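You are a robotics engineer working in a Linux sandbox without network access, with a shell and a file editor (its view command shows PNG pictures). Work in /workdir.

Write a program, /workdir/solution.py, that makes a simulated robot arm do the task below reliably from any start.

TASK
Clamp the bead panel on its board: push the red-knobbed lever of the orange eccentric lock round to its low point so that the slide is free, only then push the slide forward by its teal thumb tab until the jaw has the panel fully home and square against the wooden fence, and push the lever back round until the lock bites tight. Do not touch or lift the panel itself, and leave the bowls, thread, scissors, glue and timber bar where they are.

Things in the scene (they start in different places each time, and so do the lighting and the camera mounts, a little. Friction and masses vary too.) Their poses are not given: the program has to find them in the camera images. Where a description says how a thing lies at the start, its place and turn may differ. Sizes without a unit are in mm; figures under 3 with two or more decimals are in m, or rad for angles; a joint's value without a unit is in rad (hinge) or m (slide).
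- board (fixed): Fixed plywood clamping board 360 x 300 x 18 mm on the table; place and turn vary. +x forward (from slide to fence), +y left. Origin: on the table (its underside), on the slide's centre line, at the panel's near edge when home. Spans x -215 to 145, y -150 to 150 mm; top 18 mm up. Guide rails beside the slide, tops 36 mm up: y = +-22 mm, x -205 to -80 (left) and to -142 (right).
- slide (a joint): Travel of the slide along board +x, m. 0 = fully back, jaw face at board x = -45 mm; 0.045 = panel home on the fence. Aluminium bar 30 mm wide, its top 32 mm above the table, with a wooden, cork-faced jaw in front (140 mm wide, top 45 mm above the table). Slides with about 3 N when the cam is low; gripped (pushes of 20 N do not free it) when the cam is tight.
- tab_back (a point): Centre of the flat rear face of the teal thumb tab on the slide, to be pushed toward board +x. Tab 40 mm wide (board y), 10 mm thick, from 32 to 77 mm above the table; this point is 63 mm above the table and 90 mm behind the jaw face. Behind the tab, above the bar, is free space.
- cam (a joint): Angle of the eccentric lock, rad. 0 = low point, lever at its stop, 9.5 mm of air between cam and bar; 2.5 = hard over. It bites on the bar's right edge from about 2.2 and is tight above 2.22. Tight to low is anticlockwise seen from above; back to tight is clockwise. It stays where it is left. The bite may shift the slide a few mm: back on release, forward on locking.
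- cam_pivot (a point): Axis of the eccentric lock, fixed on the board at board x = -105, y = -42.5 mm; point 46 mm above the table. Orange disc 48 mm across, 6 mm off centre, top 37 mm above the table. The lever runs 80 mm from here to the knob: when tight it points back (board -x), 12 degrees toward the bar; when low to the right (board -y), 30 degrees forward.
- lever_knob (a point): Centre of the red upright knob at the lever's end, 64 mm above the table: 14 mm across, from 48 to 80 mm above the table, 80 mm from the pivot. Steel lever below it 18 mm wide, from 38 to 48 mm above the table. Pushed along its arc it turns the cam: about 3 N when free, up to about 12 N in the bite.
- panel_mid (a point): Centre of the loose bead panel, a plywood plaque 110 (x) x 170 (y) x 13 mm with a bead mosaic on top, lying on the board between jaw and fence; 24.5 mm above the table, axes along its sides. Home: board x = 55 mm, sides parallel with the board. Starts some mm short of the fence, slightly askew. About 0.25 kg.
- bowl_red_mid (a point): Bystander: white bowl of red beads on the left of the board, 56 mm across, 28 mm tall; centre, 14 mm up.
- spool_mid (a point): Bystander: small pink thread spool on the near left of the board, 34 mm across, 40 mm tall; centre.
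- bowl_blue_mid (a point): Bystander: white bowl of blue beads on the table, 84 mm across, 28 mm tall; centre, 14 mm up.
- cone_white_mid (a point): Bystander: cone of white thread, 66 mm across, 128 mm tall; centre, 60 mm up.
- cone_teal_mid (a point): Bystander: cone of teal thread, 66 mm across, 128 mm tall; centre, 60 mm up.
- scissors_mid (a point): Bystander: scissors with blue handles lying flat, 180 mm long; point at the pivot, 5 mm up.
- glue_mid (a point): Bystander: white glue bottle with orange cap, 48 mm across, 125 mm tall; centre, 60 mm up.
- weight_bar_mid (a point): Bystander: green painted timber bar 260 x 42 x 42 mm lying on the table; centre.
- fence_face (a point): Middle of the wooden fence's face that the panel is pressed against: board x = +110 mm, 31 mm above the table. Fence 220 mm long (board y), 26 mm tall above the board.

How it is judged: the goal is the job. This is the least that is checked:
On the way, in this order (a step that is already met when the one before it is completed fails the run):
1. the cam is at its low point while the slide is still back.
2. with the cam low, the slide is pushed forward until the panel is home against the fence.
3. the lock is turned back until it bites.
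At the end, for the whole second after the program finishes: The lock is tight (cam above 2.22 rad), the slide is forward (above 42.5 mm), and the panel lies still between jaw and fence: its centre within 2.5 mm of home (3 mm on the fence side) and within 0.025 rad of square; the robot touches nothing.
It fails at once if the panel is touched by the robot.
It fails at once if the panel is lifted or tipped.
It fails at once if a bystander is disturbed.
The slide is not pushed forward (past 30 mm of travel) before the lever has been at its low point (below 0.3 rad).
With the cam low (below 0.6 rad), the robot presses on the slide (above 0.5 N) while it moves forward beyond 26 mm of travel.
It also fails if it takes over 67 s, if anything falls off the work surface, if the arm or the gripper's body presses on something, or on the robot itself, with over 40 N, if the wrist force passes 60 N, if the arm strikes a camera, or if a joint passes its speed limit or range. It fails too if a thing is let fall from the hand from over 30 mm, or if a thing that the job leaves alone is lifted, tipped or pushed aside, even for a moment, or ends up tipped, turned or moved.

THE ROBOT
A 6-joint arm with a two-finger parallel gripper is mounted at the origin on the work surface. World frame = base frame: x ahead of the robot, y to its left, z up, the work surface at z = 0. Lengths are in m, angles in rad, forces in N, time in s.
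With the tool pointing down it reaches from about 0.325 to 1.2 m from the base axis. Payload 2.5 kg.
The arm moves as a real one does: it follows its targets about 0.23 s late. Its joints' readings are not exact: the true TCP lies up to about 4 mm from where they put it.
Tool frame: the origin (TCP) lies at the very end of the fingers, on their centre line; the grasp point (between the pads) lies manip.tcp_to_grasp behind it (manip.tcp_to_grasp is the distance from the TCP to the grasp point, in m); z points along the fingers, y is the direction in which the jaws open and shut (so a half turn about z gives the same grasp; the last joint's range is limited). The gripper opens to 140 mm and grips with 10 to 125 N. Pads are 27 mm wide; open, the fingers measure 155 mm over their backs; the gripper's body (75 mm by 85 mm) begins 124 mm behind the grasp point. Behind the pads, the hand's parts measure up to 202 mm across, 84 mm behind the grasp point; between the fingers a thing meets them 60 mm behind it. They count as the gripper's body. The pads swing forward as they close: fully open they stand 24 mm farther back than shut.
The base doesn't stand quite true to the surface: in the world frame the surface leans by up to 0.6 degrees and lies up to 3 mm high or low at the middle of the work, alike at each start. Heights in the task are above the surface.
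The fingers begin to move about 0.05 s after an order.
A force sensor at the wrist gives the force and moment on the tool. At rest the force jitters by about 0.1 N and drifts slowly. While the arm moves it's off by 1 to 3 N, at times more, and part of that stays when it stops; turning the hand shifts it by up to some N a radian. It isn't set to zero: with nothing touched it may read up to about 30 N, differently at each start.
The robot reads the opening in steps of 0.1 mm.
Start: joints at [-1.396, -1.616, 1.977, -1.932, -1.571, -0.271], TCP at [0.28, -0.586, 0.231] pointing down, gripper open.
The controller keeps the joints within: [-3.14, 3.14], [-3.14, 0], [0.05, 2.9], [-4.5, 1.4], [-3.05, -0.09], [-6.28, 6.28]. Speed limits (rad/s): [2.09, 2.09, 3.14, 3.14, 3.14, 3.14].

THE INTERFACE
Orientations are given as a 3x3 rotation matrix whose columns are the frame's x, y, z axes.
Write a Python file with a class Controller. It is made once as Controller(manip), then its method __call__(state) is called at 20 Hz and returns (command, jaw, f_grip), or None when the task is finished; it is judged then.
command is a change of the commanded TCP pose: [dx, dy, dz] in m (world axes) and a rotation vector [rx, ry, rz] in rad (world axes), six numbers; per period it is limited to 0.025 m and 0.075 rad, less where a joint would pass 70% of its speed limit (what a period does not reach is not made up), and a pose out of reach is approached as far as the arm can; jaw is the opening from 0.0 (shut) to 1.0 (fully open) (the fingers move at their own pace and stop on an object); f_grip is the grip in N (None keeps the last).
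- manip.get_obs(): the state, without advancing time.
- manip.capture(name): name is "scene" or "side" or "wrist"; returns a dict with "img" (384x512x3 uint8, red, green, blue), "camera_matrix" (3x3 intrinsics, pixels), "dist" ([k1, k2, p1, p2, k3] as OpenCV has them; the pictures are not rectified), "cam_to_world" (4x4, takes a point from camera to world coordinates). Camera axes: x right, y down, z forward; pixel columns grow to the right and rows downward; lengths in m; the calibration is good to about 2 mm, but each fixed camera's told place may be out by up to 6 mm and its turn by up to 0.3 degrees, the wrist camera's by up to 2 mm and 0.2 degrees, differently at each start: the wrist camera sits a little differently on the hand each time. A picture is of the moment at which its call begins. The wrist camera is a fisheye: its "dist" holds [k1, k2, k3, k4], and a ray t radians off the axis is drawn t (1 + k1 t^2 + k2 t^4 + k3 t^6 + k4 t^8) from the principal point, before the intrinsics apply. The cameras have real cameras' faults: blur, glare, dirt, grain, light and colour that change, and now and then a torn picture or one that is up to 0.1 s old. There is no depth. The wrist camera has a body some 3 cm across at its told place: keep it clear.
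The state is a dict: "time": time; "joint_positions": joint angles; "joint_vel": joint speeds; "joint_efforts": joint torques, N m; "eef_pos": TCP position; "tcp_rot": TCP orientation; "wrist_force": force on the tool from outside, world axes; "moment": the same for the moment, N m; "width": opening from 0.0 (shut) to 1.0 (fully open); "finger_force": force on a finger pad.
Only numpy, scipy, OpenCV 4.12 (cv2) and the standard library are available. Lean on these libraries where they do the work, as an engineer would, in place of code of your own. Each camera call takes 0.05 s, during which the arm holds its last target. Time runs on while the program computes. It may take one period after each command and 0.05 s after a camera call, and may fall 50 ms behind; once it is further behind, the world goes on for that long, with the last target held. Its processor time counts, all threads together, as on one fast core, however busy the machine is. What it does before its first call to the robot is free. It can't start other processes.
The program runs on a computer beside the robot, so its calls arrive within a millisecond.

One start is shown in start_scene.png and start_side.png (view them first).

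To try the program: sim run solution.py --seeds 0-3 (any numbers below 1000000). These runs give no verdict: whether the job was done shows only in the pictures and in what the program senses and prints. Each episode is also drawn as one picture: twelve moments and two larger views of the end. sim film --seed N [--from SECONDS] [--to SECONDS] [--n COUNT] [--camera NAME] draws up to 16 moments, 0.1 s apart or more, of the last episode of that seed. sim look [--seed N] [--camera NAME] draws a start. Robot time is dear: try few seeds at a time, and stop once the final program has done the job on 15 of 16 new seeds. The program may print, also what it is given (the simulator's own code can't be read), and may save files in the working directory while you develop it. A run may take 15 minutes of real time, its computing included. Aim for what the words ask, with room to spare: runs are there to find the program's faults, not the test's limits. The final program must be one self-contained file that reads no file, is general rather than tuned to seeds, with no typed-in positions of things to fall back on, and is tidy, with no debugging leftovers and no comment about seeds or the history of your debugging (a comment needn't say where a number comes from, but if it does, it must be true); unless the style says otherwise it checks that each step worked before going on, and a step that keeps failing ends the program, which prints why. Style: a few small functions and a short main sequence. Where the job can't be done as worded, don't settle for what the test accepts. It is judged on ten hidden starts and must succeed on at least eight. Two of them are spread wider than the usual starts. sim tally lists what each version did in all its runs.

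View /workdir/start_scene.png

View /workdir/start_side.png

```bash
cd /workdir; ls -la; sim --help; sim run --help; sim look --help; sim film --help; nproc; python3 -c "import cv2,scipy,numpy;print(cv2.__version__,scipy.__version__,numpy.__version__)"; python3 -c "import matplotlib"
```

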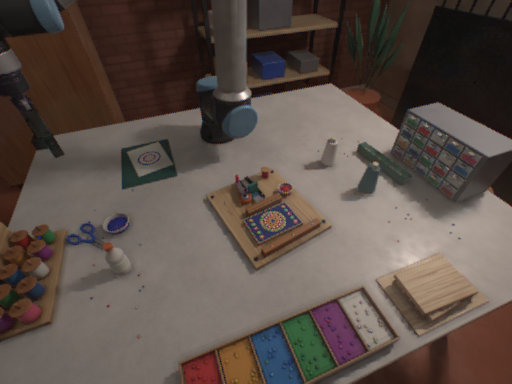

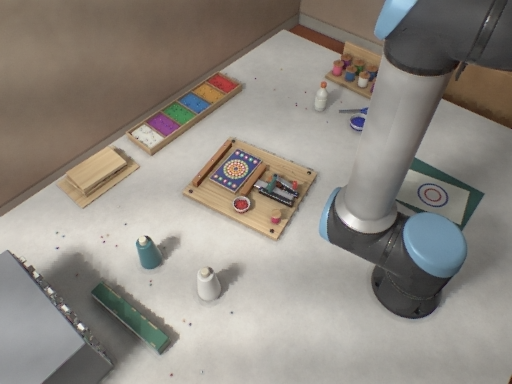

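```text
total 488
drwxr-xr-x  3 agent agent   4096 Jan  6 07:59 .
drwxr-xr-x 23 root  root    4096 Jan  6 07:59 ..
drwxr-xr-x  2 agent agent   4096 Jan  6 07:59 pics
-rw-r--r--  1 agent agent 234121 Jan  1  1970 start_scene.png
-rw-r--r--  1 agent agent 245961 Jan  1  1970 start_side.png
usage: sim [-h] {run,look,film,tally} ...

positional arguments:
  {run,look,film,tally}

options:
  -h, --help            show this help message and exit
usage: sim run [-h] [--seeds SEEDS] [--film] program

positional arguments:
  program

options:
  -h, --help     show this help message and exit
  --seeds SEEDS
  --film
usage: sim look [-h] [--seed SEED] [--camera CAMERA]

options:
  -h, --help       show this help message and exit
  --seed SEED
  --camera CAMERA
usage: sim film [-h] [--seed SEED] [--from START] [--to STOP] [--n N]
                [--camera CAMERA]

options:
  -h, --help       show this help message and exit
  --seed SEED
  --from START
  --to STOP
  --n N
  --camera CAMERA
4
4.12.0 1.16.1 2.3.5
Traceback (most recent call last):
  File "<string>", line 1, in <module>
    import matplotlib
ModuleNotFoundError: No module named 'matplotlib'
```

```bash
cd /workdir; for s in 0 1 2 3; do sim look --seed $s; done; sim look --seed 0 --camera wrist; ls -la pics; sim tally
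```

```text
picture: /workdir/pics/look_1.png
picture: /workdir/pics/look_2.png
picture: /workdir/pics/look_3.png
picture: /workdir/pics/look_4.png
picture: /workdir/pics/look_5.png
total 1260
drwxr-xr-x 2 agent agent   4096 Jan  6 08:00 .
drwxr-xr-x 3 agent agent   4096 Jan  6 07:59 ..
-rw-r--r-- 1 agent agent 338872 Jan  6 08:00 look_1.png
-rw-r--r-- 1 agent agent 231075 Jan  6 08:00 look_2.png
-rw-r--r-- 1 agent agent 242619 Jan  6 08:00 look_3.png
-rw-r--r-- 1 agent agent 254849 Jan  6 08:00 look_4.png
-rw-r--r-- 1 agent agent 200819 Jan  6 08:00 look_5.png
no runs yet
```

```bash
cd /workdir; python3 -c "
import cv2,numpy as np
im=[cv2.imread(f'pics/look_{i}.png') for i in range(1,6)]
print([i.shape for i in im])
cv2.imwrite('m.png',np.vstack([np.hstack(im[:3]),np.hstack(im[3:]+[im[0]*0])]))"
```

View /workdir/m.png

```text
[(384, 512, 3), (384, 512, 3), (384, 512, 3), (384, 512, 3), (384, 512, 3)]
```

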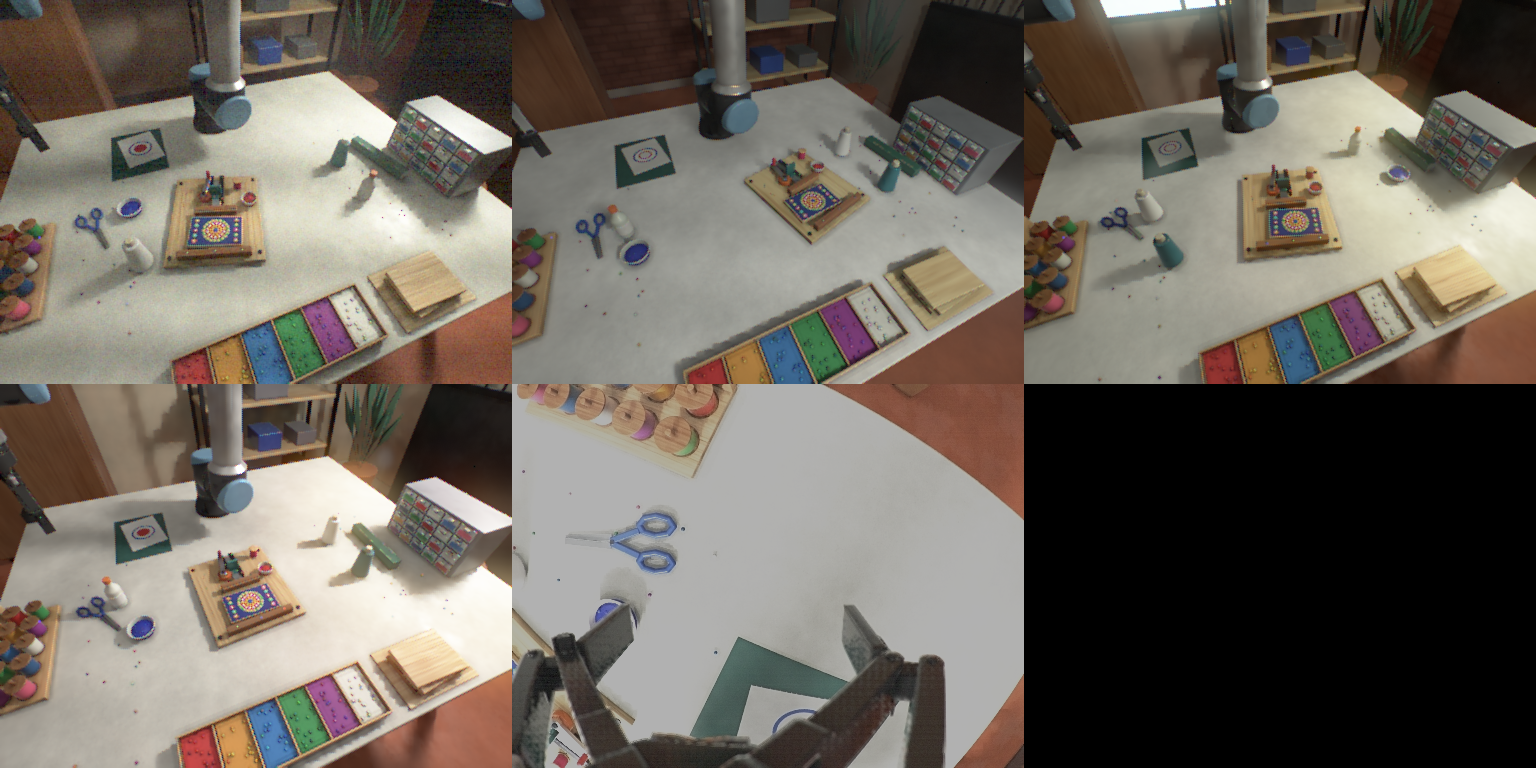

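```bash
cd /workdir; mkdir -p d; cat > c0.py <<'E'
import numpy as np, pickle, time, os
class Controller:
    def __init__(s,m): s.m=m
    def __call__(s,st):
        d={n:s.m.capture(n) for n in('scene','side','wrist')}
        d['st']=st
        k=len([f for f in os.listdir('d') if f.startswith('s')])
        pickle.dump(d,open(f'd/s{k}_{time.time():.3f}.pkl','wb'))
        np.set_printoptions(precision=4,suppress=True)
        print(st, s.m.tcp_to_grasp, [a for a in dir(s.m) if a[0]!='_'])
        for n in('scene','side','wrist'): print(n,{k:v for k,v in d[n].items() if k!='img'})
        return None
E
sim run c0.py --seeds 0-0; ls d
```

```text
seed 0: ran (1.45 s)
  peaks (forces smoothed over 0.04 s; joint_speed as a share of its limit): {'wrist_N': 0.02, 'joint_speed': 0.0}
  printed:
    {'time': 0.0, 'joint_positions': array([-1.396 , -1.6163,  1.9774, -1.9319, -1.5708, -0.271 ]), 'joint_vel': array([ 0.0008, -0.0002, -0.0024, -0.0005, -0.0017, -0.0003]), 'joint_efforts': array([ -0.0141, -40.2309, -44.6838,  -4.32  ,  -0.0074,   0.0188]), 'eef_pos': array([ 0.2803, -0.5865,  0.2312]), 'tcp_rot': array([[ 0.4312, -0.9023, -0.    ],
           [-0.9023, -0.4312,  0.    ],
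           [-0.    , -0.    , -1.    ]]), 'wrist_force': array([  4.2179,   8.1167, -13.5961]), 'moment': array([ 0.2571, -0.013 ,  0.0729]), 'finger_force': 0.0, 'width': 0.9996428571428569} 0.0188 ['PlanningError', 'capture', 'get_obs', 'tcp_to_grasp']
    scene {'camera_matrix': array([[263.6089,   0.    , 255.5   ],
           [  0.    , 263.6089, 191.5   ],
           [  0.    ,   0.    ,   1.    ]]), 'dist': array([-0.0091,  0.0116,  0.    ,  0.    ,  0.    ]), 'cam_to_world': array([[ 0.3653,  0.6892, -0.6258,  1.118 ],
           [ 0.9309, -0.2675,  0.2488, -0.215 ],
           [ 0.0041, -0.6734, -0.7393,  0.7409],
           [ 0.    ,  0.    ,  0.    ,  1.    ]])}
    side {'camera_matrix': array([[392.672,   0.   , 253.036],
           [  0.   , 392.672, 173.66 ],
           [  0.   ,   0.   ,   1.   ]]), 'dist': array([0., 0., 0., 0., 0.]), 'cam_to_world': array([[-0.728 , -0.5304,  0.4344, -0.0024],
           [-0.6855,  0.554 , -0.4725,  0.609 ],
           [ 0.01  , -0.6417, -0.7669,  1.0556],
           [ 0.    ,  0.    ,  0.    ,  1.    ]])}
    wrist {'camera_matrix': array([[335.44,   0.  , 255.5 ],
           [  0.  , 335.2 , 191.5 ],
           [  0.  ,   0.  ,   1.  ]]), 'dist': array([-0.012,  0.   ,  0.   ,  0.   ]), 'cam_to_world': array([[-0.9023, -0.4184, -0.1042,  0.2962],
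           [-0.4312,  0.876 ,  0.2162, -0.6693],
           [ 0.0008,  0.24  , -0.9708,  0.4554],
           [ 0.    ,  0.    ,  0.    ,  1.    ]])}
1 run
s0_1799222464.265.pkl
```

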